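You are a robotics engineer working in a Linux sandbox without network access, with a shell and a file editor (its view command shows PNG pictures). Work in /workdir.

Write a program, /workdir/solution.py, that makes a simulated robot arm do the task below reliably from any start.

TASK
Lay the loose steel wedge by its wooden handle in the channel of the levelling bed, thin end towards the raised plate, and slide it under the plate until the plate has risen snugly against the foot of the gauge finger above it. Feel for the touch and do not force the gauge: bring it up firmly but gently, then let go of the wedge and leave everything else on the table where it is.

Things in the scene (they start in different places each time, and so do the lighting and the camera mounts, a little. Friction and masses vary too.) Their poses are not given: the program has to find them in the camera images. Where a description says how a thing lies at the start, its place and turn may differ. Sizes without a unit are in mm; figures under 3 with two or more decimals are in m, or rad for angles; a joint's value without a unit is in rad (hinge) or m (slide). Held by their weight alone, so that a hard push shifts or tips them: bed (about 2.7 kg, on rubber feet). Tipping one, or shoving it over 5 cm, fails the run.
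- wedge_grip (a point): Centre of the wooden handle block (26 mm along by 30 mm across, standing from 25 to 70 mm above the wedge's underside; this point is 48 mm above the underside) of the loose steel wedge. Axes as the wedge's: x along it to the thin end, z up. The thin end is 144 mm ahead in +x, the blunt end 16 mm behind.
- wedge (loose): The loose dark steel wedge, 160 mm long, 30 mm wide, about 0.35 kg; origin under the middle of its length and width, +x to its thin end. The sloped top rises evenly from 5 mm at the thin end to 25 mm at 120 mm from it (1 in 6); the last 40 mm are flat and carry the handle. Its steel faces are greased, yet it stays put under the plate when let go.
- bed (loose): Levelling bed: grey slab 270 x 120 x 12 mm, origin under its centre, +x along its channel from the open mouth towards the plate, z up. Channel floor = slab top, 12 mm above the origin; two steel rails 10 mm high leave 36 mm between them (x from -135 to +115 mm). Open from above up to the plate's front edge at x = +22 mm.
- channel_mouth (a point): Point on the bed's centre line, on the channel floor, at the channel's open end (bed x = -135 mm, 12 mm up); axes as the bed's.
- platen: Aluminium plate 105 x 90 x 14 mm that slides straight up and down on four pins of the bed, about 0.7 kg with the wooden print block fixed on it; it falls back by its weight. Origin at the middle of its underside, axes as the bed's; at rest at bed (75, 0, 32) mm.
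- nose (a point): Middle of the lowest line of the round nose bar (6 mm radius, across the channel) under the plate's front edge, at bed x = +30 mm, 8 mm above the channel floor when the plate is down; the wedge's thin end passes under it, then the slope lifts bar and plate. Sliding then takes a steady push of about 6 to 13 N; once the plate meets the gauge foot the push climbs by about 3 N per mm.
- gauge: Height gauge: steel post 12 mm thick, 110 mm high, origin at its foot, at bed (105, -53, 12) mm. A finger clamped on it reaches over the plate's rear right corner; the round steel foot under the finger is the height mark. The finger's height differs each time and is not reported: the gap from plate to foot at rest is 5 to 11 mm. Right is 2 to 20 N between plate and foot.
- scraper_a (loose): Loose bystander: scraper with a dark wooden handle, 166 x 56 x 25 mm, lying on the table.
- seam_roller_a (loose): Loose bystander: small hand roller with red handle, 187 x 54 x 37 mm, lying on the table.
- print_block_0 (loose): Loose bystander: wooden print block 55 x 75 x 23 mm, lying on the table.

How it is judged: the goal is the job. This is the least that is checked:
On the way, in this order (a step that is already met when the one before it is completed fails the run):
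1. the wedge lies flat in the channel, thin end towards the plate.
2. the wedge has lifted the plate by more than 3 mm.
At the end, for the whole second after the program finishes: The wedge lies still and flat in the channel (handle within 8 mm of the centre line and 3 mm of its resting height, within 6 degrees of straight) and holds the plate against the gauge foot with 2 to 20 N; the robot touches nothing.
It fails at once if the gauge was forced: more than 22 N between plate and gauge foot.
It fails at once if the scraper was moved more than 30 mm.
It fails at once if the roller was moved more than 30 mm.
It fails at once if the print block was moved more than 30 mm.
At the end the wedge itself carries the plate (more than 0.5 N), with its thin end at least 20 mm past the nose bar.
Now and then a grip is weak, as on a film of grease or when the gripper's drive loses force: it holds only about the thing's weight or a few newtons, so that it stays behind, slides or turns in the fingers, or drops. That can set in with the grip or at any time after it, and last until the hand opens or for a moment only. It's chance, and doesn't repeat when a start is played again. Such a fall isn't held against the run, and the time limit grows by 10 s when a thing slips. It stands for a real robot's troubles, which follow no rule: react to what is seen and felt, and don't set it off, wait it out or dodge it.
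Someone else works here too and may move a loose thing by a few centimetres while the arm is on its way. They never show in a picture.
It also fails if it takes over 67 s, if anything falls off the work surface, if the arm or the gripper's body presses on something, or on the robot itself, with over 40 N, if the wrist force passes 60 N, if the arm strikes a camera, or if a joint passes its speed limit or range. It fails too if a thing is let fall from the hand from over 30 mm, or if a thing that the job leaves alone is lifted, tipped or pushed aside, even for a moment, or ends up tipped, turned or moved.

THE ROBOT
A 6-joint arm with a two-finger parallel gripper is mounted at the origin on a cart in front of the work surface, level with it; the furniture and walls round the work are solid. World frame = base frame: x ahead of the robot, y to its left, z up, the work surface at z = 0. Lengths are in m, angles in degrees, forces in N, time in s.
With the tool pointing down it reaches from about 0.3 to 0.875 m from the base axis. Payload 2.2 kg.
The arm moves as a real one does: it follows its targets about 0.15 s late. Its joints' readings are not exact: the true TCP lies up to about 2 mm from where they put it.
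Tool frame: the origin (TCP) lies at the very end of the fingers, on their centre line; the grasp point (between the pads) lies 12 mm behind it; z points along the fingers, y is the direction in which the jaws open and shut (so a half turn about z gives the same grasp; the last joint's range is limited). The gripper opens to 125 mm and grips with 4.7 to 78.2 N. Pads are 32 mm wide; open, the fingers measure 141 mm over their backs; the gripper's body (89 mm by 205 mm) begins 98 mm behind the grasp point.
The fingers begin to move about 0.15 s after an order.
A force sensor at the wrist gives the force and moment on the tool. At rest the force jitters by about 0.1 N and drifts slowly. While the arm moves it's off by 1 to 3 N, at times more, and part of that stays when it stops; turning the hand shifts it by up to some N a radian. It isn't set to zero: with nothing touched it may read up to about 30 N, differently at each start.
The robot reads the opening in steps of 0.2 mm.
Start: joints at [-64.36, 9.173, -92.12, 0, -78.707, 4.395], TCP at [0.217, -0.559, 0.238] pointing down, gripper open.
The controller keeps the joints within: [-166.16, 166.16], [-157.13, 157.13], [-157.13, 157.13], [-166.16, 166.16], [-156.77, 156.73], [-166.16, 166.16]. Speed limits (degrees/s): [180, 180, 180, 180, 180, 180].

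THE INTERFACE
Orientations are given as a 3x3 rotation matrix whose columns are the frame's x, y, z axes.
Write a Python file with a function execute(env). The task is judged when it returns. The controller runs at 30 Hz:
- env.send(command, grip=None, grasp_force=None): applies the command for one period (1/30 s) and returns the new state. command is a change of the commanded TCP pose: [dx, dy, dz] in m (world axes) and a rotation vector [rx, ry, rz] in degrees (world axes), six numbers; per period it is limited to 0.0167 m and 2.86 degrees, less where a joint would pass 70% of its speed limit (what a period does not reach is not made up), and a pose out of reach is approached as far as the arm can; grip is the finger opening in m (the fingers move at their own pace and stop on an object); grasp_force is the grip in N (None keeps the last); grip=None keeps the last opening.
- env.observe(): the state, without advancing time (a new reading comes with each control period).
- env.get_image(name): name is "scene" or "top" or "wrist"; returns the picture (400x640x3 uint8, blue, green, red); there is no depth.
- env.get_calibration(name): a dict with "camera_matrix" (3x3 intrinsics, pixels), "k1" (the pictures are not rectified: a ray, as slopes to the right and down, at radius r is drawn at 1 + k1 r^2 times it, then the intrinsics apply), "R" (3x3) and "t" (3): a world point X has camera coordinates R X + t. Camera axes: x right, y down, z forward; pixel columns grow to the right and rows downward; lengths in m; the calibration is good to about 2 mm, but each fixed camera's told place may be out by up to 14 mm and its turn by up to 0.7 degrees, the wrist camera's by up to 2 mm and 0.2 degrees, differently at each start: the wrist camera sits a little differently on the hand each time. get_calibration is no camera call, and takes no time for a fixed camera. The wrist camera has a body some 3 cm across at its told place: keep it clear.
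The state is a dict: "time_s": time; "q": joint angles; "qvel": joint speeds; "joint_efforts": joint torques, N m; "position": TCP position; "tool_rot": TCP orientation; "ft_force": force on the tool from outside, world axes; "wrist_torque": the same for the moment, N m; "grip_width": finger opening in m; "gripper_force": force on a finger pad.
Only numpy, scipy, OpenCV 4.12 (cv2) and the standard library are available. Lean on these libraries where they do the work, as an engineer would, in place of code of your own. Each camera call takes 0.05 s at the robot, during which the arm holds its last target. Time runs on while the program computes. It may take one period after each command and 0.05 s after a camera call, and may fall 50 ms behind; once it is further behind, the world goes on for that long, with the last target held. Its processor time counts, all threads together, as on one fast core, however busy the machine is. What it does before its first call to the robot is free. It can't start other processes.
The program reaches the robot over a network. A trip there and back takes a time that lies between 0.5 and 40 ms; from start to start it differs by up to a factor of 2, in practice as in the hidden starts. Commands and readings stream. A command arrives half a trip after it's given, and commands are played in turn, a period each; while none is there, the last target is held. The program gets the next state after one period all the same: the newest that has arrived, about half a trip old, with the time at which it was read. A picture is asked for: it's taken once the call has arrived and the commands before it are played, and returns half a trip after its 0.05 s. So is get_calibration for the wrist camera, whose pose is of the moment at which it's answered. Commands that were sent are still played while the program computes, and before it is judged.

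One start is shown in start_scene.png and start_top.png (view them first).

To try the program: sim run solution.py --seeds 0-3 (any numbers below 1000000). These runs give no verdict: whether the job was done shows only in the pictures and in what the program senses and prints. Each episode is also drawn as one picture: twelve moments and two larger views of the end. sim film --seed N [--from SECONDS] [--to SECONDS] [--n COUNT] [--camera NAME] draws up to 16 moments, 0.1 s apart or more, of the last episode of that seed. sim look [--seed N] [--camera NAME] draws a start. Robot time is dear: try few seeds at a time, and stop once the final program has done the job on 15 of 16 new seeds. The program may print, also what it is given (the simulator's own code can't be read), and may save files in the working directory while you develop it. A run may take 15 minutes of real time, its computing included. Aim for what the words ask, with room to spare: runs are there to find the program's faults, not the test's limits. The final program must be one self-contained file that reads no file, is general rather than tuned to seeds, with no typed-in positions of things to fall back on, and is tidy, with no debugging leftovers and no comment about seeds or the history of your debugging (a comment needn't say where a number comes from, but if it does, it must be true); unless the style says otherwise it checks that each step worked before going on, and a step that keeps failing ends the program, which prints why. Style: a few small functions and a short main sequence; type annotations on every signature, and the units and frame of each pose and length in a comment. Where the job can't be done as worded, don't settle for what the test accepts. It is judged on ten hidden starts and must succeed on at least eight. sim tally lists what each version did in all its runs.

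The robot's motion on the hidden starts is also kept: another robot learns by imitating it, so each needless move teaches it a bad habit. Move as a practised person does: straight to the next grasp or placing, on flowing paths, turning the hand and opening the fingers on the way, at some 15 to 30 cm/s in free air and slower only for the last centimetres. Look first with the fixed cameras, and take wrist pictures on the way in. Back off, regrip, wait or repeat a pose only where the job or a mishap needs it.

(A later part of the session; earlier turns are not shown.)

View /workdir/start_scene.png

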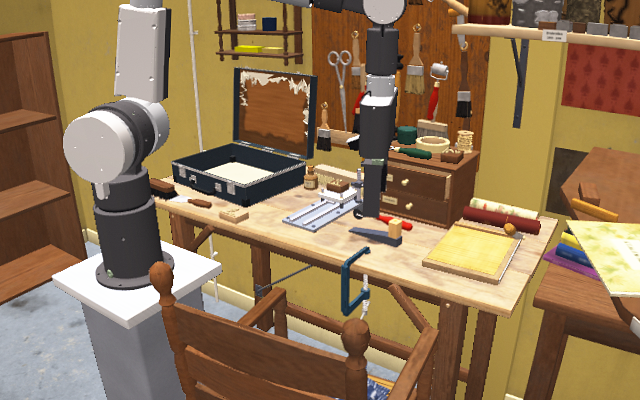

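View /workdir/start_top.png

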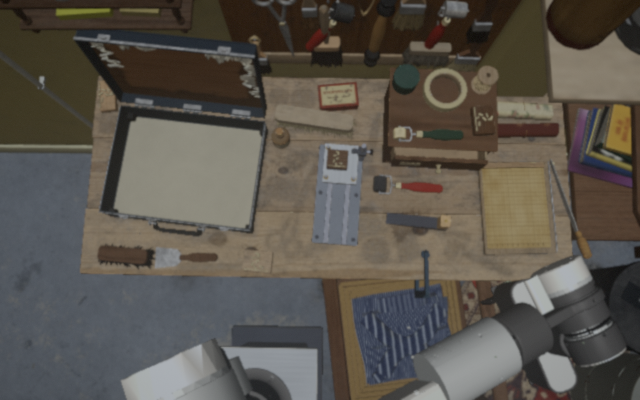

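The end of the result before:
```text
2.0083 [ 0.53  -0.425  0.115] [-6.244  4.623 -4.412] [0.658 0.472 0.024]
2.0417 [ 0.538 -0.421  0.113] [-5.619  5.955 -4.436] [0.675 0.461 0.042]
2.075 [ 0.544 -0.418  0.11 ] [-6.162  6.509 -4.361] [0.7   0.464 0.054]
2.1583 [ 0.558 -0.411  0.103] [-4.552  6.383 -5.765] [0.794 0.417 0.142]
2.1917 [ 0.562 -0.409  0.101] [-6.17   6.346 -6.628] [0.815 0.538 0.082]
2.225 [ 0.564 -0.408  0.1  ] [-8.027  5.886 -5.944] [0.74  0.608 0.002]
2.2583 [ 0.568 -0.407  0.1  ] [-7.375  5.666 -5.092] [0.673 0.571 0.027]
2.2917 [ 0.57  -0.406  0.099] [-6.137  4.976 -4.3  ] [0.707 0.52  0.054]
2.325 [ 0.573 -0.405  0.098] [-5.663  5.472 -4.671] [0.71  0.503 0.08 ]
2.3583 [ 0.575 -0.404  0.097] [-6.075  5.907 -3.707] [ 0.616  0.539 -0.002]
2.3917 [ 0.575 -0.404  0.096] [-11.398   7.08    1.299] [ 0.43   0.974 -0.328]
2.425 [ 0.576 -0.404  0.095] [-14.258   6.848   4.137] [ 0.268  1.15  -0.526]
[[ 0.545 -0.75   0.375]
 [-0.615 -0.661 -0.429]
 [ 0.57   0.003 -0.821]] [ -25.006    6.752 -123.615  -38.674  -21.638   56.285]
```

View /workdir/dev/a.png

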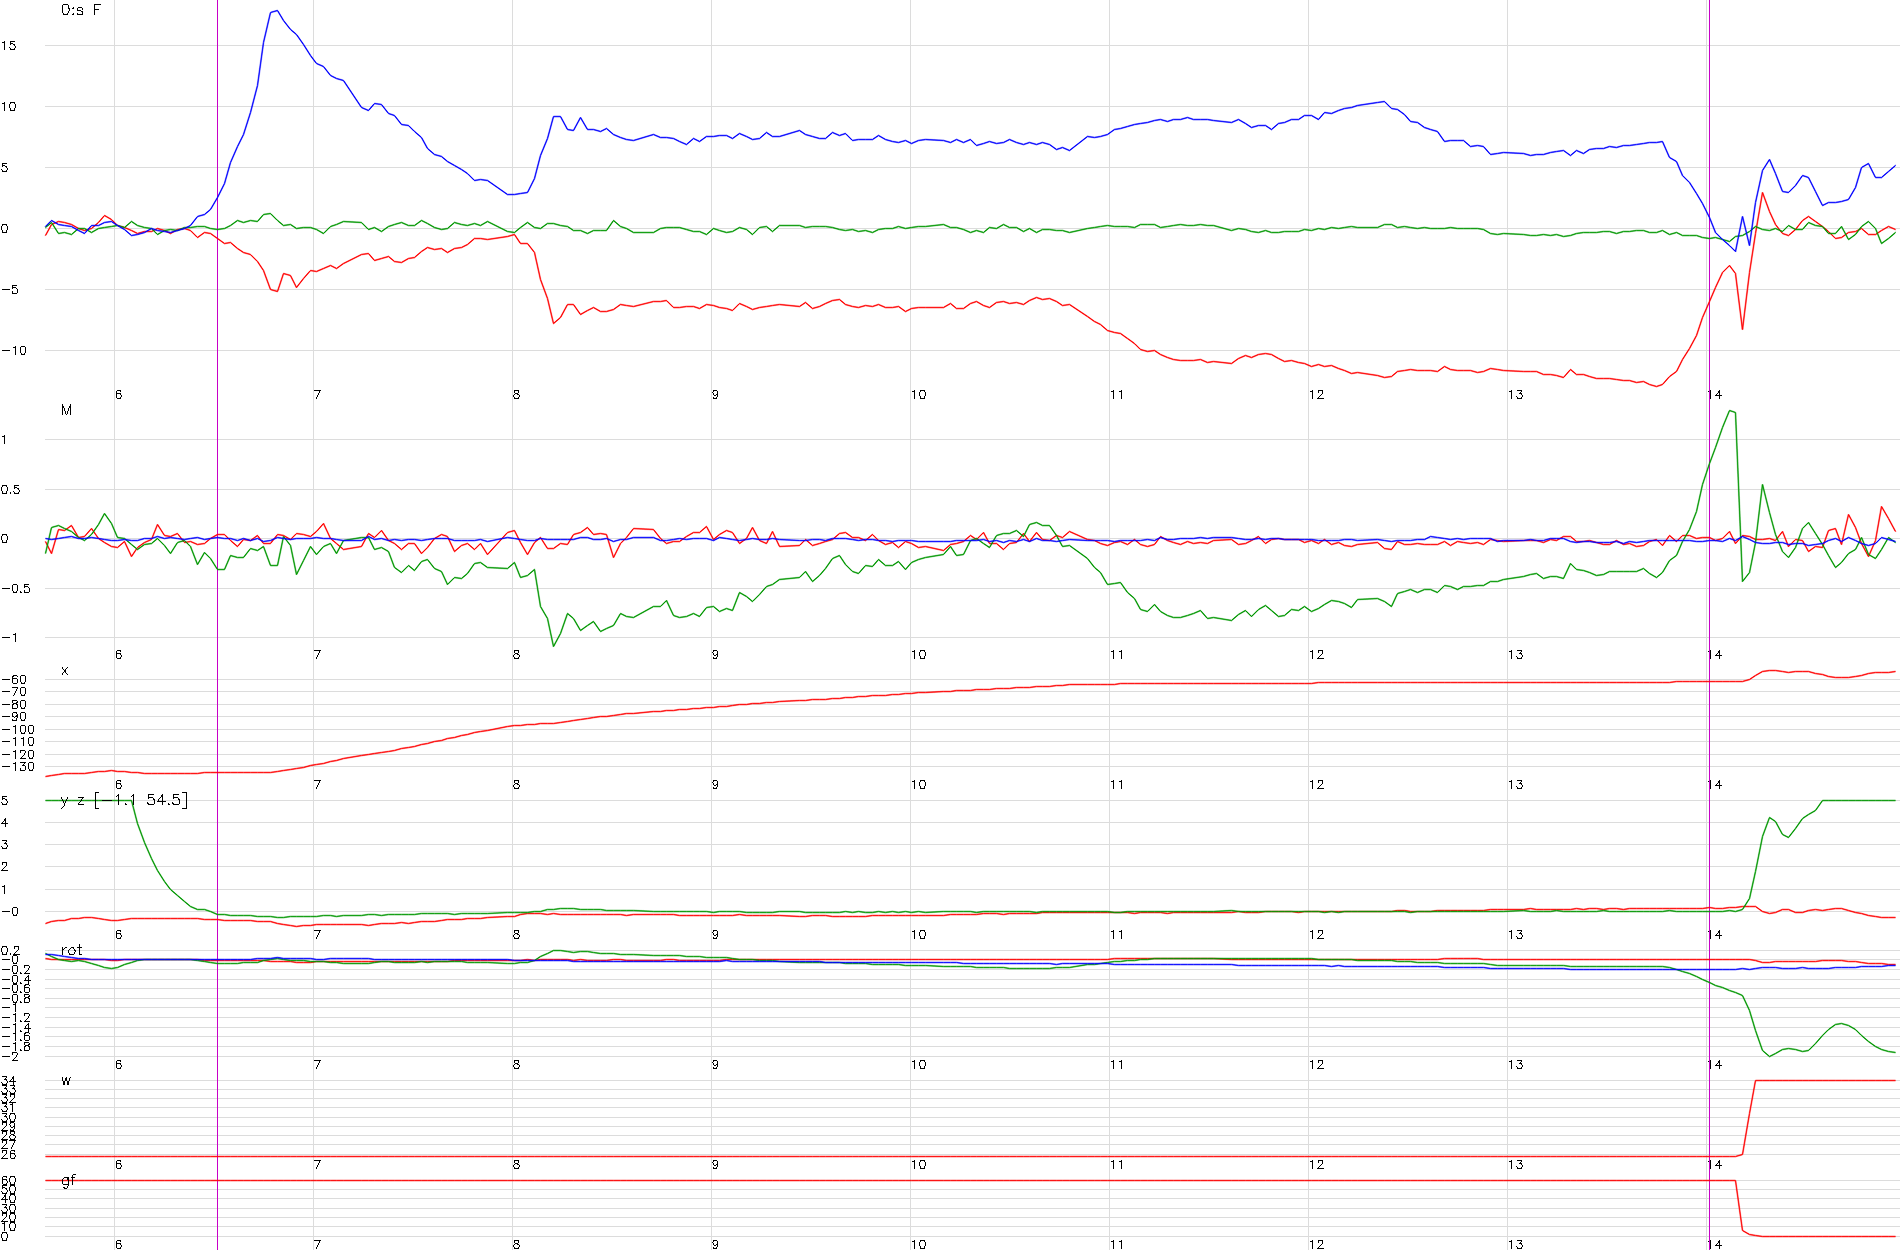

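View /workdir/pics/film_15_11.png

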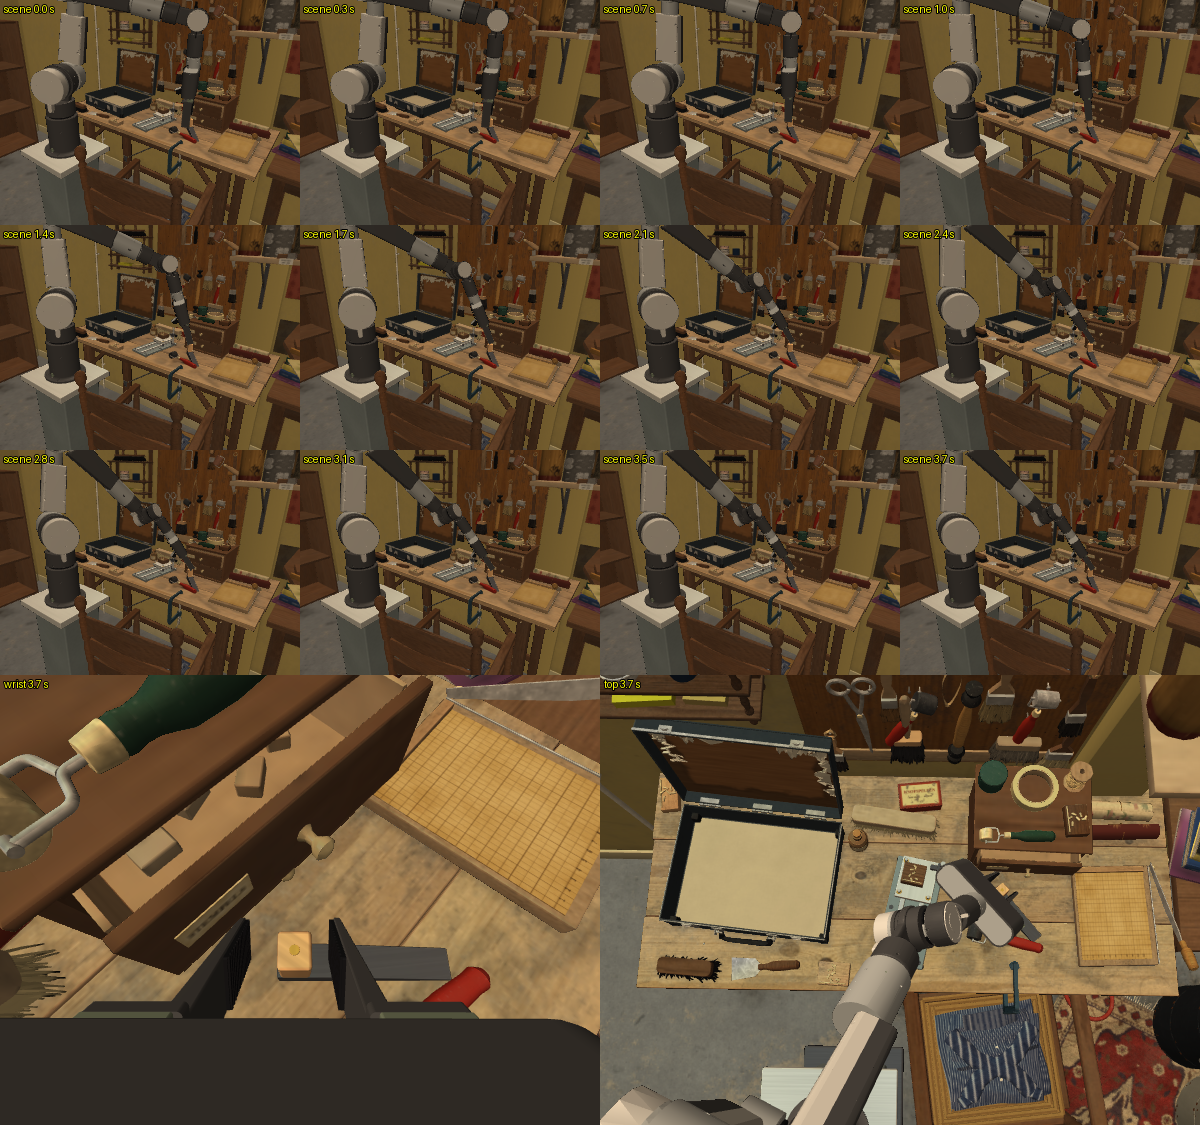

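```bash
cd /workdir; cat > dev/k.py <<'E'
import sys,pickle;sys.path.insert(0,'.')
from solution import *
S=[s[2] for f in(0,11) for s in pickle.load(open(f'dev/log/{f}.pkl','rb'))['S'][:200:3]]
def fk(q,p):
    q=np.radians(q)
    return pose((0,0,p[0]),(0,0,q[0]))@pose((p[1],p[2],0),(0,q[1],0))@pose((p[7],0,p[3]),(0,-q[2],0))@pose((p[4],0,p[5]),(0,0,q[3]))@pose((0,p[8],0),(0,-q[4],0))@pose((p[9],0,p[6]),(0,0,q[5]+np.pi))
r=least_squares(lambda p:np.r_[np.concatenate([fk(s['q'],p)[:3,3]-s['position'] for s in S]),1e-4*p],np.array([.3,0,0,.5,0,.5,.4,0,0,0]))
print(r.x.round(4),abs(r.fun).max(),max(abs(fk(s['q'],r.x)[:3,:3]-s['tool_rot']).max() for s in S))
E
python3 dev/k.py
```

```text
[ 0.3396  0.      0.0159  0.4041 -0.      0.5444  0.3934  0.     -0.0618
  0.    ] 5.443699945834166e-05 6.661338147750939e-16
```

```bash
cd /workdir; python3 - <<'E'
s=open('solution.py').read()
def rep(a,b):
    global s
    assert s.count(a)==1,(a,s.count(a)); s=s.replace(a,b)
def between(a,b,new):
    global s
    i=s.index(a);j=s.index(b,i) if b else len(s); s=s[:i]+new+s[j:]
rep("import dataclass\n","import dataclass, replace\n")
between("def arm_bearing","def box(",'''def base_angle(hand: Array) -> float:
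    """Roughly the first joint's angle (rad) at the pose `hand`."""
    x, y, _ = apply(hand, WRIST)
    return float(np.arctan2(y, x) + np.arcsin(ARM_OFFSET / np.hypot(x, y)))


def wound(angle: float, near: float) -> float:
    """The same angle (rad), within half a turn of `near`."""
    return angle - 2 * np.pi * round((angle - near) / (2 * np.pi))


def stance_of(hand: Array) -> Array:
    """The stance for a hand pose, its yaw wound the way that the last joint can reach."""
    yaw, pitch, roll = Rotation.from_matrix(hand[:3, :3]).as_euler("ZYX")
    return np.array([*hand[:3, 3], wound(yaw, base_angle(hand)), pitch, roll])


def wrist_allows(hand: Array) -> bool:
    """Whether the pose `hand` leaves the wrist bent and the last joint within its range."""
    wrist, base = apply(hand, WRIST) - SHOULDER, base_angle(hand)
    span = norm(wrist)
    dip = np.arccos(np.clip((span ** 2 + FOREARM ** 2 - UPPER_ARM ** 2) / (2 * span * FOREARM), -1, 1))
    dip -= np.arcsin(wrist[2] / span)
    forearm = np.array([np.cos(base), np.sin(base), -np.tan(dip)]) * np.cos(dip) @ hand[:3, :3]
    twist = wound(np.arctan2(-forearm[1], forearm[0]), stance_of(hand)[3] - base)
    return abs(twist) < TWIST_LIMIT and norm(forearm[:2]) > np.sin(LEAST_BEND)


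def tilt(frame: Array) -> float:
    """Angle (rad) between a frame's z axis and its parent's."""
    return float(np.arccos(min(frame[2, 2], 1)))


''')
between("# The robot.","# -------------------------------------------------------------------- vision",'''# The robot.
PERIOD = 1 / 30  # s
START = np.array([0.217, -0.559, 0.238, np.radians(-68.755), 0, 0])  # stance commanded at the start
SHOULDER = np.array([0, 0, 0.34])  # m, world
UPPER_ARM, FOREARM, ARM_OFFSET = 0.404, 0.544, 0.046  # m; the offset is sideways from the base axis
TWIST_LIMIT, LEAST_BEND = np.radians(156), np.radians(18)  # of the last joint and the one before
SPEED, TURN_SPEED, RAMP = 0.26, np.radians(76), 0.4  # m/s, rad/s, s to get up to speed
# Parts of the hand (m, hand frame); the finger as it is with the jaws shut.
WRIST, SENSOR, PADS = box((0,), (0,), (0.393, 0.25, 0.012))
FINGER = np.vstack([box((-0.016, 0.016), (0, 0.008), (0,)), box((-0.016, 0.012), (0, 0.016), (0.1,))])
PALM = box((-0.04, 0.017), (-0.13, 0.13), (0.11,))  # as it covers the wrist picture
BODY_RIM = box((-0.036, 0, 0.036), np.linspace(-0.103, 0.103, 11), (0.11,))
# The fixed furniture (m, world): the bench's x and y range to search, and the chest to keep off.
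BENCH = ((0.35, 0.76), (-0.62, 0.05))
CHEST = box((0.607, 0.9), (-0.575, -0.315), (0, 0.18))
# The wedge (m, wedge frame).
HEEL, TIP = -0.016, 0.144
STEEL = np.vstack([box((x,), (-0.015, 0.015), (z,)) for x, z in
                   [(HEEL, 0), (TIP, 0), (TIP, 0.005), (0.024, 0.025), (HEEL, 0.025)]])
HANDLE = box((-0.013, 0.013), (-0.015, 0.015), (0.025, 0.07))
HANDLE_TOP = HANDLE[1::2]
GRIP_POINT = np.array([0, 0, 0.053])
SEAT = np.array([0.04, 0, 0])  # below the centre of mass
# The bed (m, bed frame).
FLOOR, NOSE = 0.012, 0.03  # z of the channel floor, x of the nose bar
SLAB = box((-0.135, 0.135), (-0.06, 0.06), (0.002, FLOOR))
PLATE = np.vstack([box((0.0225, 0.1275), (-0.045, 0.045), (0.024, 0.052)),
                   box((0.05, 0.11), (-0.02, 0.04), (0.072,))])  # with its nose bar and block
PLATE_EDGE = box((0.0225,), np.linspace(-0.04, 0.04, 14), (0.046,))
GAUGE = box((0.09, 0.12), (-0.068, -0.038), (FLOOR, 0.122))
# The job.
OPENING, GRIP_FORCE = 0.052, 60.0  # m, N
HOVER = 0.055  # m above a grip at which the hand travels, empty or with the wedge
LAID = pose((0.008 - TIP, 0, FLOOR))  # pose of the wedge when laid down, bed frame
STANDOFF = pose((-0.025, 0, HOVER - FLOOR)) @ LAID  # and where its way down begins, bed frame
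WEDGE_WEIGHT, PLATE_WEIGHT = 3.4, 6.9  # N
SNUG = 10.0  # N aimed for between plate and gauge foot
PRESS = 6.5  # N on the floor while sliding, the wedge's weight included
FRICTION = 0.28  # of the greased steel, roughly
GIVE = np.array([0, 4e-4, 4e-4, 0.02, 0.03, 0.02])  # m/s per N and rad/s per N m, bed axes
# Stretches of the slide (m that the thin end is past the nose bar): before it meets the bar,
# while it lifts the plate short of the lowest gauge setting, and beyond the highest setting.
IDLE, LIFTING, DEEPEST = (-0.012, 0.012), (0.025, 0.044), 0.1
TRIES = 4


''')
rep('''    def shows(self, pixels: Array, *covers: Array) -> Array:
        """Which pixels lie in the picture, clear of the view's own covers and of these."""''','''    def behind(self, place: Array, *parts: Array) -> "View":
        """This view, also covered by these parts (corners, m, own frame) of a thing at `place`."""
        return replace(self, covers=self.covers + [apply(place, part) for part in parts])

    def shows(self, points: Array) -> Array:
        """Which world points (m) fall in the picture, clear of the covers."""
        pixels = self.project(points)''')
rep("in (*self.covers, *covers)","in self.covers")
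between("def wedge_outline","def bed_outline",'''def wedge_outline(view: View, wedge: Array) -> Edges:
    """Edges of the dark steel, and of the handle's bright top, for the pose `wedge`."""
    steel, handle, top = (apply(wedge, part) for part in (STEEL, HANDLE, HANDLE_TOP))
    (outer, out), (rim, off_handle), (crest, off_top) = (silhouette(view, p) for p in (steel, handle, top))
    points, normals = np.vstack([outer, rim, crest]), np.vstack([out, -off_handle, -off_top])
    colours = np.repeat([(-1, 0, 2), (0, 1, 0)], (len(outer) + len(rim), len(crest)), axis=0)
    keep = view.shows(points) & np.r_[depth_in(view.project(handle), view.project(outer)) < -1,
                                      depth_in(view.project(steel), view.project(rim)) > 1,
                                      depth_in(view.project(handle), view.project(crest)) > 2]
    return Edges(points[keep], normals[keep], colours[keep])


''')
rep('''np.r_[view.shows(view.project(outer), apply(bed, PLATE), apply(bed, GAUGE)),
                 view.shows(view.project(front))]''','np.r_[view.behind(bed, PLATE, GAUGE).shows(outer), view.shows(front)]')
between("def fit(","def scan(",'''def fit(view: View, outline: Outline, place: Array, tumbled: bool = False) -> Match:
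    """Move the pose `place` on to the picture's nearby edges: in its own plane, unless `tumbled`."""
    axes = np.diag([0.003] * 3 + [0.03] * 3)[list(range(6)) if tumbled else [0, 1, 5]]  # m, rad
    for reach in (8, 8, 5, 5, 3) if tumbled else (8, 5, 3):
        edges = outline(view, place)
        if len(edges.points) < 20:
            return Match(place, 0.0)
        found, sharp = snap(view, edges, reach)
        own = apply(inv(place), edges.points)

        def misses(change: Array) -> Array:
            pixels = view.project(apply(place @ pose(*np.split(change @ axes, 2)), own))
            return np.r_[((pixels - found) * edges.normals).sum(1) * sharp, 0.3 * change]

        result = least_squares(misses, np.zeros(len(axes)), loss="soft_l1" if reach > 5 else "cauchy",
                               ftol=1e-3, max_nfev=15)
        place = place @ pose(*np.split(result.x @ axes, 2))
    return Match(place, float(np.mean(sharp & (np.abs(result.fun[:len(sharp)]) < 1.5))))


''')
rep("HANDLE[None, 1::2] *","HANDLE_TOP[None] *")
rep('''def grey_patches(''','''def find_fallen(view: View, above: Array) -> Optional[Array]:
    """The pose of a wedge that came down from the pose `above`, perhaps askew on the bed."""
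    yaw = np.arctan2(above[1, 0], above[0, 0])
    rests = [pose((*above[:2, 3], height), (0, 0, yaw)) @ pose(turn=(roll, 0, 0)) for height, roll in
             [(0, 0), (FLOOR, 0), (0.022, 0), (0.015, -0.4), (0.015, 0.4)]]  # m, rad
    flat = locate(view, wedge_outline, rests[0])
    askew = max((fit(view, wedge_outline, scan(view, wedge_outline, rest), tumbled=True) for rest in rests),
                key=lambda m: m.support)
    match = askew if askew.support > flat.support + 0.06 else flat
    return match.place if match.support > 0.7 else None


def grey_patches(''')
rep('''        self.opening = OPENING

''','''        self.opening = OPENING  # m, as commanded
        self.holding: Optional[float] = None  # opening (m) at which the fingers closed on the handle

''')
between("    def aim(","    def tick(",'''    @property
    def grip_lost(self) -> bool:
        """Whether the fingers have shut or been prised apart since they closed on the handle."""
        return self.holding is not None and abs(self.state["grip_width"] - self.holding) > 0.002

    def aim(self, goal: Array, duration: float = 0.0, delay: float = 0.0) -> None:
        """Add a stroke of at least `duration` s, due in `delay` s, that ends at the stance `goal`."""
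        change = goal - self.goal
        self.strokes.append((change, self.clock + delay, max(duration, move_time(change))))
        self.goal = goal.copy()

    def halt(self) -> None:
        """Drop what is left of the strokes."""
        self.strokes, self.goal = [], self.stance.copy()

''')
between("    def run(","    def look_from_top",'''    def run(self, until: float = 0.0) -> None:
        """Play the strokes until `until` s of them remain, feeling for knocks and for a lost grip."""
        usual = self.wrench[:3]
        while self.remaining > until:
            self.tick()
            if norm(self.wrench[:3] - usual) > 12:
                self.strokes, self.goal = [], stance_of(self.hand)
                for _ in range(4):
                    self.tick()
                raise Mishap("the hand ran into something")
            if self.grip_lost:
                raise Mishap("the fingers lost their hold")
            usual += 0.05 * (self.wrench[:3] - usual)

''')
between("        covers = [apply(hand, part)","def raised",'''        view = View(image, self.lens, hand @ self.mount, [])
        return view.behind(hand, *fingers(self.state["grip_width"]), PALM), hand


def fingers(opening: float) -> tuple[Array, Array]:
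    """Corners (m, hand frame) of the two fingers at this opening (m)."""
    finger = FINGER + (0, opening / 2, 0)
    return finger, finger * (1, -1, 1)


''')
rep('''        finger = FINGER + (0, self.state["grip_width"] / 2, 0)\n''','')
i=s.index("def detour(");det=s[i:s.index("def carry(")]
between("# --------------------------------------------------------------------- steps",None,'''def hover(stance: Array, opening: float) -> Array:
    """The stance HOVER higher, drawn back if fingers at this opening (m) would brush the chest."""
    gap = clearance(CHEST, apply(stance_pose(stance), np.vstack(fingers(opening))))
    return stance + (-np.clip(0.01 - gap, 0, 0.025), 0, HOVER, 0, 0, 0)


def choose_grip(stance: Array, wedge: Array, bed: Array) -> Array:
    """The hand's pose on the handle (wedge frame): clear of the chest, with little turning.

    Jaws along the wedge are preferred: they keep it level and push it without relying on friction.
    """
    options = []
    for quarter, lean in product(range(4), np.radians((0, -15, 15, -25, 25, -35, 35))):
        grip = pose(GRIP_POINT, (0, 0, quarter * np.pi / 2)) @ pose(turn=(0, lean, 0)) @ pose(-PADS)
        take, put = wedge @ grip, bed @ LAID @ grip
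        if wrist_allows(take) and wrist_allows(put):
            turning = np.abs(np.diff([stance[3], stance_of(take)[3], stance_of(put)[3]])).sum()
            leaning = 4 * np.hypot(tilt(take), tilt(put)) + 2 * abs(lean - stance[4])
            crowding = max(0, 0.01 - clearance(CHEST, apply(take, BODY_RIM)))
            options.append((turning + leaning + 5 * (quarter % 2 == 0) + 600 * crowding, grip))
    if not options:
        raise Mishap("the wrist cannot turn to the handle")
    return min(options, key=lambda option: option[0])[1]


'''+det+'''# --------------------------------------------------------------------- steps

def in_channel(wedge: Array, bed: Array) -> bool:
    """Whether the pose `wedge` lies between the rails, thin end towards the plate."""
    heel, tip = apply(inv(bed) @ wedge, box((HEEL, TIP), (0,), (0,)))
    return (max(abs(heel[1]), abs(tip[1])) < 0.006 and heel[0] < tip[0] and tip[0] > -0.025
            and abs(wedge[2, 3] - FLOOR) < 0.006 and tilt(wedge) < 0.12)


def past_nose(wedge: Array, bed: Array) -> float:
    """How far (m) the thin end is past the nose bar at the pose `wedge`."""
    return float((inv(bed) @ wedge)[0, 3] + TIP - NOSE)


def has_slipped(view: View, wedge: Array) -> bool:
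    """Whether a wrist picture shows the wedge anywhere but at the pose `wedge`."""
    match = fit(view, wedge_outline, wedge)
    return match.support < 0.55 or norm(apply(match.place, SEAT) - apply(wedge, SEAT)) > 0.0025


def inspect(robot: Robot, held: Array, bed: Array) -> Optional[Array]:
    """Check that the wedge still has the pose `held` (hand frame); returns the bed's pose if seen."""
    view, hand = robot.look()
    if has_slipped(view, hand @ held):
        raise Mishap("the wedge slipped in the fingers")
    return track(view.behind(hand @ held, STEEL, HANDLE), bed_outline, bed)


def reach(robot: Robot, wedge: Array, bed: Array) -> Array:
    """Bring the open fingers round the handle, steering by wrist pictures; returns the wedge's pose."""
    for ahead in (0.0, 0.8, 0.2, 0.1, 0.0, 0.0):  # s before arrival at which to look
        robot.run(until=ahead)
        seen = track(robot.look()[0], wedge_outline, wedge)
        wedge = wedge if seen is None else seen
        grip = stance_of(wedge @ choose_grip(robot.goal, wedge, bed))
        if norm(grip[:2] - robot.goal[:2]) > 0.008 or norm(grip[3:] - robot.goal[3:]) > 0.1:
            rise = grip[2] + HOVER - robot.goal[2]
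            if rise > 0.01:
                robot.aim(raised(robot.goal, rise))
                robot.run(until=0.15)
            robot.aim(hover(grip, OPENING), robot.remaining)
        if seen is not None and robot.remaining < 0.25:
            robot.aim(grip, 0.75)
            robot.run(until=0.1)
            return wedge
    raise Mishap("the wrist camera does not show the wedge where it was")


def grasp(robot: Robot, wedge: Array, bed: Array) -> Array:
    """Close on the handle of the wedge at pose `wedge`; returns its pose in the hand frame."""
    robot.opening = 0.0
    widths = []
    while len(widths) < 45 and (len(widths) < 10 or np.ptp(widths[-3:]) > 0.0003):
        robot.tick()
        widths.append(robot.state["grip_width"])
    if not 0.022 < widths[-1] < 0.034:
        raise Mishap(f"the fingers closed to {widths[-1] * 1000:.0f} mm, which is not the handle")
    robot.holding = widths[-1]
    view, hand = robot.look()
    seen = track(view.behind(bed, PLATE), wedge_outline, wedge)
    return inv(hand) @ (wedge if seen is None else seen)


def let_go(robot: Robot) -> None:
    """Ease the strain in the arm, so that it does not spring, and open the fingers."""
    robot.halt()
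    robot.aim(stance_of(robot.hand), 0.35)
    robot.holding = None
    for count in range(20):
        if count == 10:
            robot.opening = OPENING
        robot.tick()


def carry(robot: Robot, held: Array, bed: Array) -> Array:
    """Take the wedge (pose `held`, hand frame) to above the channel; returns the bed's pose."""
    robot.aim(hover(robot.goal, robot.holding), 0.65)
    robot.run(until=0.25)
    inspect(robot, held, bed)
    end = stance_of(bed @ STANDOFF @ inv(held))
    duration, swerve = move_time(end - robot.goal), detour(robot.goal, end, held, bed)
    robot.aim(end)
    robot.aim(end + swerve, duration / 2)
    robot.aim(end, duration / 2, delay=duration / 2)
    for ahead in (*np.arange(0.25, duration - 0.3, 0.6)[::-1], 0.1, 0.0, 0.0):  # s before arrival
        robot.run(until=ahead)
        seen = inspect(robot, held, bed)
        if seen is not None:
            bed = seen
            robot.aim(stance_of(bed @ STANDOFF @ inv(held)), robot.remaining)
            if robot.remaining < 0.5:
                return bed
    raise Mishap("the wrist camera does not show the bed where it was")


def lower(robot: Robot, held: Array, ground: float) -> tuple[float, Array]:
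    """Lower the wedge (pose `held`, hand frame) until it is felt to land near z = `ground` (m).

    Returns how far (m) above `ground` it stopped, and the wrench read while it hung free.
    """
    readings = [robot.wrench] * 4
    for _ in range(200):
        height = (robot.hand @ held)[2, 3] - ground
        free = np.median(readings[-13:-3], axis=0)
        if robot.wrench[2] > free[2] + (2.5 if height < 0.003 else 5) or height < -0.006:
            break
        robot.goal[2] -= np.clip(2.5 * height, 0.005, 0.035) * PERIOD
        robot.tick()
        readings.append(robot.wrench)
    robot.goal[2] += 0.0006  # what the arm lags behind
    return height, free


def lay(robot: Robot, held: Array, bed: Array) -> tuple[Array, Array]:
    """Set the wedge on the channel floor; returns the bed's pose and the wrench with it hanging free."""
    poised = pose((0, 0, 0.015)) @ LAID @ inv(held)  # hand, bed frame: just clear of the rails
    robot.aim(stance_of(bed @ poised), 0.75)
    robot.run(until=0.1)
    seen = inspect(robot, held, bed)
    bed = bed if seen is None else seen
    robot.aim(stance_of(bed @ poised))
    height, free = lower(robot, held, FLOOR)
    if abs(height) > 0.005:
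        raise Mishap(f"the wedge stopped {height * 1000:.0f} mm above the channel floor")
    return bed, free


def see_in_channel(robot: Robot, wedge: Array, bed: Array) -> Array:
    """The pose of the wedge that was let go in the channel near the pose `wedge`."""
    flat = bed @ pose(((inv(bed) @ wedge)[0, 3], 0, FLOOR))
    seen = track(robot.look()[0].behind(bed, PLATE), wedge_outline, flat)
    if seen is None or not in_channel(seen, bed):
        raise Mishap("the wedge is not seen lying in the channel")
    return seen


def regrip(robot: Robot, held: Array, bed: Array) -> Array:
    """Let the wedge settle in the channel and take a fresh hold; returns its pose in the hand frame."""
    let_go(robot)
    wedge = see_in_channel(robot, robot.hand @ held, bed)
    robot.aim(stance_of(wedge @ inv(held)))
    robot.run(until=0.1)
    return grasp(robot, wedge, bed)


def reaction(robot: Robot, held: Array, bed: Array, free: Array) -> Array:
    """Force (N) and moment (N m, about SEAT) of the bed and the plate on the wedge, bed axes."""
    force, moment = np.split(robot.wrench - free, 2)
    lever = apply(robot.hand, SENSOR) - apply(robot.hand @ held, SEAT)
    return np.r_[force @ bed[:3, :3], (moment + np.cross(lever, force)) @ bed[:3, :3]]


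def glide(robot: Robot, held: Array, bed: Array, load: Array, speed: float) -> None:
    """Go along the channel at `speed` (m/s) for a period, giving way so that the wedge lies flat."""
    step = (GIVE * (load - (0, 0, PRESS, 0, 0, 0)) + (speed, 0, 0, 0, 0, 0)) * PERIOD
    hand = stance_pose(robot.goal)
    seat = pose(apply(hand @ held, SEAT) - bed[:3, 3]) @ bed
    robot.goal = stance_of(seat @ pose(step[:3], step[3:]) @ inv(seat) @ hand)
    robot.tick()


def snug_push(felt: list[tuple[float, float]]) -> float:
    """The push (N) that puts SNUG on the gauge, scaled from the push that lifts the plate's weight.

    `felt` holds pairs of distance past the nose bar (m) and push (N).
    """
    idle, lifting = ([push for past, push in felt if low < past < high] for low, high in (IDLE, LIFTING))
    if not idle or not lifting or np.median(lifting) < np.median(idle) + 1:
        raise Mishap("the plate's weight was not felt on the wedge")
    climb = (np.median(lifting) - np.median(idle)) * SNUG / PLATE_WEIGHT
    return float(np.median(lifting) + np.clip(climb, 5, 9.5))


def slide(robot: Robot, held: Array, bed: Array, free: Array, felt: list[tuple[float, float]]) -> bool:
    """Push the wedge in until the plate is snug, adding to `felt`; False if the grip gives first."""
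    for count in range(1, 600):
        load, past = reaction(robot, held, bed, free), past_nose(robot.hand @ held, bed)
        felt.append((past, -load[0] - FRICTION * (load[2] - PRESS)))
        speed = np.interp(past, (0.005, *LIFTING), (0.035, 0.018, 0.009)) * min(1, count / 8)
        if past >= LIFTING[1]:
            short = snug_push(felt) - np.mean(felt[-4:], axis=0)[1]
            if short < 0:
                return True
            speed = min(speed, max(0.002 * short, 0.003))
        if past > DEEPEST or norm(load[:2]) > 27:
            raise Mishap(f"no clear touch: {-load[0]:.0f} N of push at {past * 1000:.0f} mm past the nose")
        glide(robot, held, bed, load, speed)
        if robot.grip_lost:
            return False
        if count % 20 == 0 and past > IDLE[1]:
            view, hand = robot.look()
            if has_slipped(view.behind(bed, PLATE), hand @ held):
                return False
    raise Mishap("the wedge does not go in")


def recover(robot: Robot, wedge: Array, held: Optional[Array], bed: Array) -> tuple[Array, Array]:
    """Set the wedge down if it is still in the fingers; returns where it and the bed now are.

    `wedge` is the pose it was taken from, `held` its pose in the hand frame if it was taken.
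    """
    robot.halt()
    robot.holding = None
    if held is not None and robot.state["grip_width"] > 0.024:
        here = (robot.hand @ held)[:2, 3]
        rest = min(wedge, bed @ LAID, key=lambda place: norm(place[:2, 3] - here))
        over = stance_of(rest @ inv(held))
        robot.aim(raised(over, robot.goal[2] - over[2]))
        robot.run()
        lower(robot, held, rest[2, 3])
    let_go(robot)
    view, hand = robot.look()
    seen = find_fallen(view, wedge if held is None else hand @ held)
    if seen is not None:
        near = track(view.behind(seen, STEEL, HANDLE), bed_outline, bed)
        return seen, bed if near is None else near
    robot.aim(raised(hover(robot.goal, OPENING), HOVER))
    robot.aim(START, delay=0.5)  # out of the overhead camera's way
    robot.run()
    return survey(robot)


def survey(robot: Robot) -> tuple[Array, Array]:
    """The poses of the wedge and the bed, from the overhead camera."""
    view = robot.look_from_top()
    return find_wedge(view), find_bed(view)


def place_wedge(robot: Robot, wedge: Array, bed: Array) -> tuple[Array, Array, Array]:
    """Get the wedge into the channel, still held.

    Returns its pose in the hand frame, the bed's pose and the wrench with the wedge hanging free.
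    """
    for _ in range(TRIES):
        held = None
        try:
            wedge = reach(robot, wedge, bed)
            if in_channel(wedge, bed):
                wedge = see_in_channel(robot, wedge, bed)
                free = robot.weigh() - (0, 0, WEDGE_WEIGHT, 0, 0, 0)
                free[3:] += np.cross(apply(wedge, SEAT) - apply(robot.hand, SENSOR), (0, 0, -WEDGE_WEIGHT))
                return grasp(robot, wedge, bed), bed, free
            held = grasp(robot, wedge, bed)
            bed = carry(robot, held, bed)
            bed, free = lay(robot, held, bed)
            return regrip(robot, held, bed) if tilt(wedge) > 0.005 else held, bed, free
        except Mishap as mishap:
            print(f"Mishap: {mishap}.")
            wedge, bed = recover(robot, wedge, held, bed)
    raise Mishap(f"the wedge could not be laid in the channel in {TRIES} tries")


def raise_plate(robot: Robot, held: Array, bed: Array, free: Array) -> Array:
    """Slide the wedge home, with a fresh hold whenever the grip gives; returns the wedge's pose."""
    felt: list[tuple[float, float]] = []
    for _ in range(TRIES):
        if slide(robot, held, bed, free, felt):
            return robot.hand @ held
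        print("Mishap: the grip gave while sliding.")
        held = regrip(robot, held, bed)
        reached = past_nose(robot.hand @ held, bed)
        felt = [reading for reading in felt if reading[0] < reached]
    raise Mishap(f"the grip gave {TRIES} times while sliding")


def withdraw(robot: Robot) -> None:
    """Let go and lift the hand clear."""
    let_go(robot)
    robot.aim(hover(robot.goal, OPENING))
    robot.run()


def execute(env: Any) -> None:
    """Do the job, or print why it could not be done."""
    robot = Robot(env)
    try:
        held, bed, free = place_wedge(robot, *survey(robot))
        wedge = raise_plate(robot, held, bed, free)
        withdraw(robot)
        depth = past_nose(see_in_channel(robot, wedge, bed), bed)
        print(f"Done: the plate is snug, with the thin end {depth * 1000:.0f} mm past the nose bar.")
    except Mishap as mishap:
        print(f"Stopped: {mishap}.")
        if robot.holding is not None:
            withdraw(robot)
''')
rep('''    def look_from_top''','''    def weigh(self) -> Array:
        """The wrench once the arm has come to rest."""
        readings = []
        for _ in range(14):
            self.tick()
            readings.append(self.wrench)
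        return np.mean(readings[-5:], axis=0)

    def look_from_top''')
# hover-relative test in reach
rep('''        if norm(grip[:2] - robot.goal[:2]) > 0.008 or norm(grip[3:] - robot.goal[3:]) > 0.1:
            rise = grip[2] + HOVER - robot.goal[2]
            if rise > 0.01:
                robot.aim(raised(robot.goal, rise))''','''        change = hover(grip, OPENING) - robot.goal
        if norm(change[:2]) > 0.006 or norm(change[3:]) > 0.08:
            if change[2] > 0.01:
                robot.aim(raised(robot.goal, change[2]))''')
open('solution.py','w').write(s)
s=open('dev/wrap.py').read()
s=s.replace("release check_hold locate inspect recover detour","has_slipped find_fallen recover detour regrip").replace("'scan','locate')","'find_fallen','has_slipped')").replace("c[3][1]==a[1].__name__] if n=='track'","(n!='track' or c[3][1]==a[1].__name__)] if n in('track','has_slipped','find_fallen')")
s=s.replace("            t1=env","            if n=='slide' and r: f_=np.array(a[4]); print('idle %.1f lift %.1f target %.1f past %.1f'%(*[np.median(f_[(f_[:,0]>lo)&(f_[:,0]<hi),1]) for lo,hi in(IDLE,LIFTING)],snug_push(a[4]),f_[-1,0]*1e3),reaction(*a[:4]).round(2),_f(a[1]),_f(inv(a[2])@a[0].hand@a[1]))\n            t1=env")
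open('dev/wrap.py','w').write(s)
E
OMP_NUM_THREADS=1 python3 dev/t3.py | cut -c1-70 | paste - - ; bash dev/run.sh 11 1;  python3 dev/plot.py 11:s 1:s
```

View /workdir/dev/a.png

```text
0 (449 -496|37 0) (575 -190|-13 0) (0 0|-90 0) 54 [ -53. -103.] 0.178 	1 (525 -378|-129 0) (595 -109|12 0) (0 3|90 -15) 11 [-39. 102.] 0.126 
2 (533 -290|-160 0) (553 -169|-9 0) (0 0|90 0) 13 [-70.  81.] 0.126 0.	3 (399 -285|-6 0) (552 -139|3 0) (0 0|-90 0) 102 [-96. -87.] 0.146 0.0
4 (556 -294|-92 0) (560 -146|-9 0) (0 0|90 0) 15 [-2. 81.] 0.149 0.008	5 (390 -362|-21 0) (545 -155|-4 0) (0 0|-90 0) 108 [-111.  -94.] 0.147
6 (527 -408|-133 0) (564 -129|-5 0) (0 5|90 -25) 16 [-43.  85.] 0.126 	7 (396 -272|9 0) (568 -105|-6 0) (0 0|-90 0) 104 [-81. -96.] 0.128 0.0
8 (460 -302|-17 0) (541 -98|13 0) (0 0|-90 0) 38 [-107.  -77.] 0.128 0	9 (523 -351|-103 0) (560 -178|-9 0) (0 0|90 0) 36 [-13.  81.] 0.141 0.
10 (567 -376|-98 0) (550 -147|4 0) (0 3|90 -15) 19 [-8. 94.] 0.147 0.0	11 (563 -394|-140 0) (524 -175|-13 0) (0 7|90 -35) -2 [-50.  77.] 0.14
12 (566 -352|-119 0) (565 -118|-10 0) (0 3|90 -15) 13 [-29.  80.] 0.14	13 (406 -324|-25 0) (568 -170|-5 0) (0 0|-90 0) 92 [-115.  -95.] 0.126
14 (474 -368|-78 0) (576 -136|-3 0) (0 0|90 0) 77 [12. 87.] 0.149 0.01	15 (512 -474|110 0) (579 -163|-15 0) (0 0|-90 0) 25 [  20. -105.] 0.14
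16 (456 -457|-22 0) (545 -199|-2 0) (0 0|-90 0) 43 [-112.  -92.] 0.151	17 (483 -328|-70 0) (570 -158|-2 0) (0 0|90 0) 56 [20. 88.] 0.133 0.01
18 (403 -220|-29 0) (574 -152|-14 0) (0 0|-90 0) 96 [-119. -104.] 0.14	19 (539 -412|131 0) (557 -161|-11 0) (-0 -7|-90 -35) 20 [  41. -101.] 
20 (421 -391|-4 0) (572 -164|-4 0) (0 0|-90 0) 81 [-94. -94.] 0.151 0.	21 (516 -246|-134 0) (536 -123|-12 0) (0 0|90 0) 59 [-44.  78.] 0.148 
22 (481 -321|-64 0) (515 -187|3 0) (0 0|-90 0) 49 [-154.  -87.] 0.148 	23 (452 -213|-97 0) (596 -128|-11 0) (0 0|90 0) 118 [-7. 79.] 0.143 0.
24 (535 -481|133 0) (554 -204|0 0) (-0 -5|-90 -25) 9 [ 43. -90.] 0.123	25 (448 -443|77 0) (585 -118|-12 0) (0 0|-90 0) 100 [ -13. -102.] 0.12
26 (487 -257|4 0) (554 -145|5 0) (0 0|-90 0) 30 [-86. -85.] 0.141 0.01	27 (528 -381|-141 0) (583 -131|-6 0) (0 7|90 -35) 20 [-51.  84.] 0.144
28 (525 -312|154 0) (553 -121|7 0) (3 -0|180 15) 13 [ -26. -173.] 0.12	29 (453 -303|-67 0) (543 -175|-7 0) (0 0|-90 0) 82 [-157.  -97.] 0.142
30 (472 -336|-88 0) (565 -155|1 0) (0 0|90 0) 95 [ 2. 91.] 0.147 0.009	31 (577 -289|-141 0) (604 -178|4 0) (0 0|90 0) 7 [-51.  94.] 0.124 0.0
32 (569 -310|-173 0) (552 -161|-4 0) (0 5|90 -25) 18 [-83.  86.] 0.143	33 (484 -374|101 0) (532 -151|-12 0) (0 0|-90 0) 68 [  11. -102.] 0.14
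34 (467 -327|16 0) (553 -140|5 0) (0 0|-90 0) 31 [-74. -85.] 0.123 0.0	35 (376 -257|-58 0) (562 -159|-7 0) (0 0|-90 0) 146 [-148.  -97.] 0.14
36 (384 -402|17 0) (523 -195|-5 0) (0 0|-90 0) 114 [-73. -95.] 0.144 0	37 (381 -358|-22 0) (494 -225|4 0) (0 0|-90 0) 117 [-112.  -86.] 0.145
38 (488 -308|-91 0) (513 -165|-1 0) (0 0|90 0) 82 [-1. 89.] 0.120 0.00	39 (524 -441|117 0) (557 -165|-4 0) (-0 -3|-90 -15) 27 [ 27. -94.] 0.1
40 (450 -472|114 0) (580 -163|-20 0) (0 0|-90 0) 82 [  24. -110.] 0.12	41 (432 -375|-52 0) (487 -227|-1 0) (0 0|-90 0) 83 [-142.  -91.] 0.125
42 (490 -400|125 0) (574 -157|1 0) (0 0|-90 0) 29 [ 35. -89.] 0.152 0.	43 (433 -498|-1 0) (549 -213|9 0) (0 0|-90 0) 70 [-91. -81.] 0.128 0.0
44 (386 -351|-8 0) (515 -205|12 0) (0 0|-90 0) 115 [-98. -78.] 0.151 0	45 (526 -430|119 0) (539 -103|9 0) (-0 -3|-90 -15) 23 [ 29. -81.] 0.14
46 (398 -396|22 0) (561 -210|5 0) (0 0|-90 0) 100 [-68. -85.] 0.130 0.	47 (532 -413|-129 0) (558 -188|13 0) (0 5|90 -25) 17 [-39. 103.] 0.126
dev/cap/0.pkl (449 -496|37 0) (575 -190|-13 0) (0 0|-90 0) 54 [ -53. -	dev/cap/10.pkl (539 -409|-100 0) (527 -177|2 0) (0 0|90 0) 14 [-10.  9
dev/cap/11.pkl (556 -402|-138 0) (511 -184|-12 0) (0 7|90 -35) 2 [-48.	dev/cap/12.pkl (556 -366|-118 0) (549 -128|-8 0) (0 3|90 -15) 14 [-28.
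dev/cap/20.pkl (396 -434|-5 0) (550 -206|-5 0) (0 0|-90 0) 105 [-95. -	dev/cap/27.pkl (513 -419|-139 0) (561 -162|-4 0) (0 3|90 -15) 9 [-49. 
dev/cap/28.pkl (495 -326|149 0) (537 -138|3 0) (-0 -3|90 15) 18 [-121.	dev/cap/32.pkl (557 -311|-173 0) (541 -161|-4 0) (0 5|90 -25) 17 [-83.
dev/cap/36.pkl (388 -417|20 0) (517 -202|-2 0) (0 0|-90 0) 110 [-70. -	dev/cap/4.pkl (546 -308|-94 0) (555 -164|-11 0) (0 0|90 0) 24 [-4. 79.
dev/cap/45.pkl (533 -463|117 0) (552 -133|8 0) (-0 -3|-90 -15) 19 [ 27	
seed 11: stopped at 7.14 s: the arm or the gripper's body pressed on something with over 40 N (gripper body/arm wrist3 on sample_chest_c0) (7.14 s, 0.11 s of it while the program computed)
  peaks (forces smoothed over 0.04 s; joint_speed as a share of its limit): {'wrist_N': 59.11, 'joint_speed': 0.71}
  printed:
    Mishap: the wedge slipped in the fingers.
seed 11 drawn, picture: /workdir/pics/film_16_11.png
0.11 find_wedge (555.6 -401.6 0.0 | -138.4 0.0 0.0)  88ms
0.17 find_bed (511.4 -184.6 0.0 | -11.9 0.0 0.0)  82ms
0.22 track (568.0 -400.8 0.0 | -138.6 0.0 0.0) [0.97] 14ms
0.22 choose_grip (0.0 6.9 43.2 | 90.0 -35.0 0.0)  
1.44 track (571.7 -399.9 0.0 | -138.3 0.0 0.0) [0.95] 12ms
1.44 choose_grip (0.0 6.9 43.2 | 90.0 -35.0 0.0)  
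2.09 track (573.5 -398.4 0.0 | -138.3 0.0 0.0) [0.87, 0.87] 32ms
2.09 choose_grip (0.0 6.9 43.2 | 90.0 -35.0 0.0)  
2.76 reach (573.5 -398.4 0.0 | -138.3 0.0 0.0)  
3.18 track (573.7 -397.5 0.0 | -138.3 0.0 0.0) [1.0] 12ms
3.18 grasp (-30.7 0.1 -31.8 | -90.1 -0.0 -35.0)  
3.67 has_slipped False [1.0] 11ms
3.67 track None [0.0, 0.0] 12ms
3.67 detour [-0.039  0.008 -0.     0.     0.     0.   ]  
4.36 has_slipped True [0.98] 12ms
seed 1: ran (18.7 s, 0.17 s of it while the program computed)
  peaks (forces smoothed over 0.04 s; joint_speed as a share of its limit): {'wrist_N': 16.14, 'joint_speed': 0.37}
  printed:
    idle 1.9 lift 6.8 target 14.1 past 77.8 [-14.76  -1.54   8.78  -0.02  -0.13   0.02] (-1.5 0.8 -42.4 | -89.8 0.0 -0.1) (-36.2 0.3 12.1 | 0.2 0.1 -0.3)
    Done: the plate is snug, with the thin end 78 mm past the nose bar.
seed 1 drawn, picture: /workdir/pics/film_17_1.png
0.11 find_wedge (477.9 -381.3 0.0 | -130.1 0.0 0.0)  84ms
0.17 find_bed (551.0 -116.0 0.0 | 11.3 0.0 0.0)  84ms
0.23 track (488.5 -397.9 0.0 | -129.9 0.0 0.0) [0.43, 1.0] 40ms
0.23 choose_grip (0.0 0.0 41.0 | 90.0 0.0 0.0)  
1.22 track (488.1 -398.2 0.0 | -129.7 0.0 0.0) [1.0] 11ms
1.22 choose_grip (0.0 0.0 41.0 | 90.0 0.0 0.0)  
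1.88 track (487.0 -398.4 0.0 | -129.7 0.0 0.0) [1.0] 11ms
1.88 choose_grip (0.0 0.0 41.0 | 90.0 0.0 0.0)  
2.54 reach (487.0 -398.4 0.0 | -129.7 0.0 0.0)  
2.98 track (487.3 -397.6 0.0 | -129.5 0.0 0.0) [1.0] 13ms
2.98 grasp (-1.5 0.8 -42.4 | -89.8 0.0 -0.1)  
3.47 has_slipped False [0.97] 11ms
3.47 track None [0.0, 0.0] 15ms
3.47 detour [-0. -0. -0.  0.  0.  0.]  
4.36 has_slipped False [1.0] 11ms
4.36 track (558.8 -132.3 0.0 | 11.7 0.0 0.0) [0.4, 0.94] 38ms
5.03 has_slipped False [1.0] 11ms
5.03 track (557.1 -133.0 0.0 | 12.3 0.0 0.0) [0.94] 10ms
5.68 has_slipped False [0.97] 10ms
5.68 track (560.5 -137.1 0.0 | 11.5 0.0 0.0) [0.98] 11ms
5.68 carry (560.5 -137.1 0.0 | 11.5 0.0 0.0)  
6.41 has_slipped False [0.99] 11ms
6.41 track (561.2 -137.2 0.0 | 11.4 0.0 0.0) [0.97] 12ms
7.24 lay (561.2 -137.2 0.0 | 11.4 0.0 0.0) [-3.987  1.181 -7.09  -0.023  0.209  0.066]  
8.63 has_slipped False [0.92] 12ms
9.36 has_slipped False [0.96] 13ms
10.09 has_slipped False [1.0] 12ms
10.82 has_slipped False [1.0] 11ms
11.54 has_slipped False [1.0] 12ms
12.28 has_slipped False [1.0] 11ms
13.00 has_slipped False [1.0] 12ms
13.73 has_slipped False [1.0] 11ms
14.46 has_slipped False [1.0] 12ms
15.18 has_slipped False [1.0] 10ms
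15.92 has_slipped False [1.0] 13ms
16.02 slide True  
17.34 track (525.4 -143.9 12.0 | 12.1 0.0 0.0) [1.0] 12ms
Traceback (most recent call last):
  File "/workdir/dev/plot.py", line 15, in <module>
    if r==['s']: r=[[c[1] for c in L['C'] if c[0]=='lay'][0]+.8,99]
                    ~~~~~~~~~~~~~~~~~~~~~~~~~~~~~~~~~~~~~^^^
IndexError: list index out of range
```

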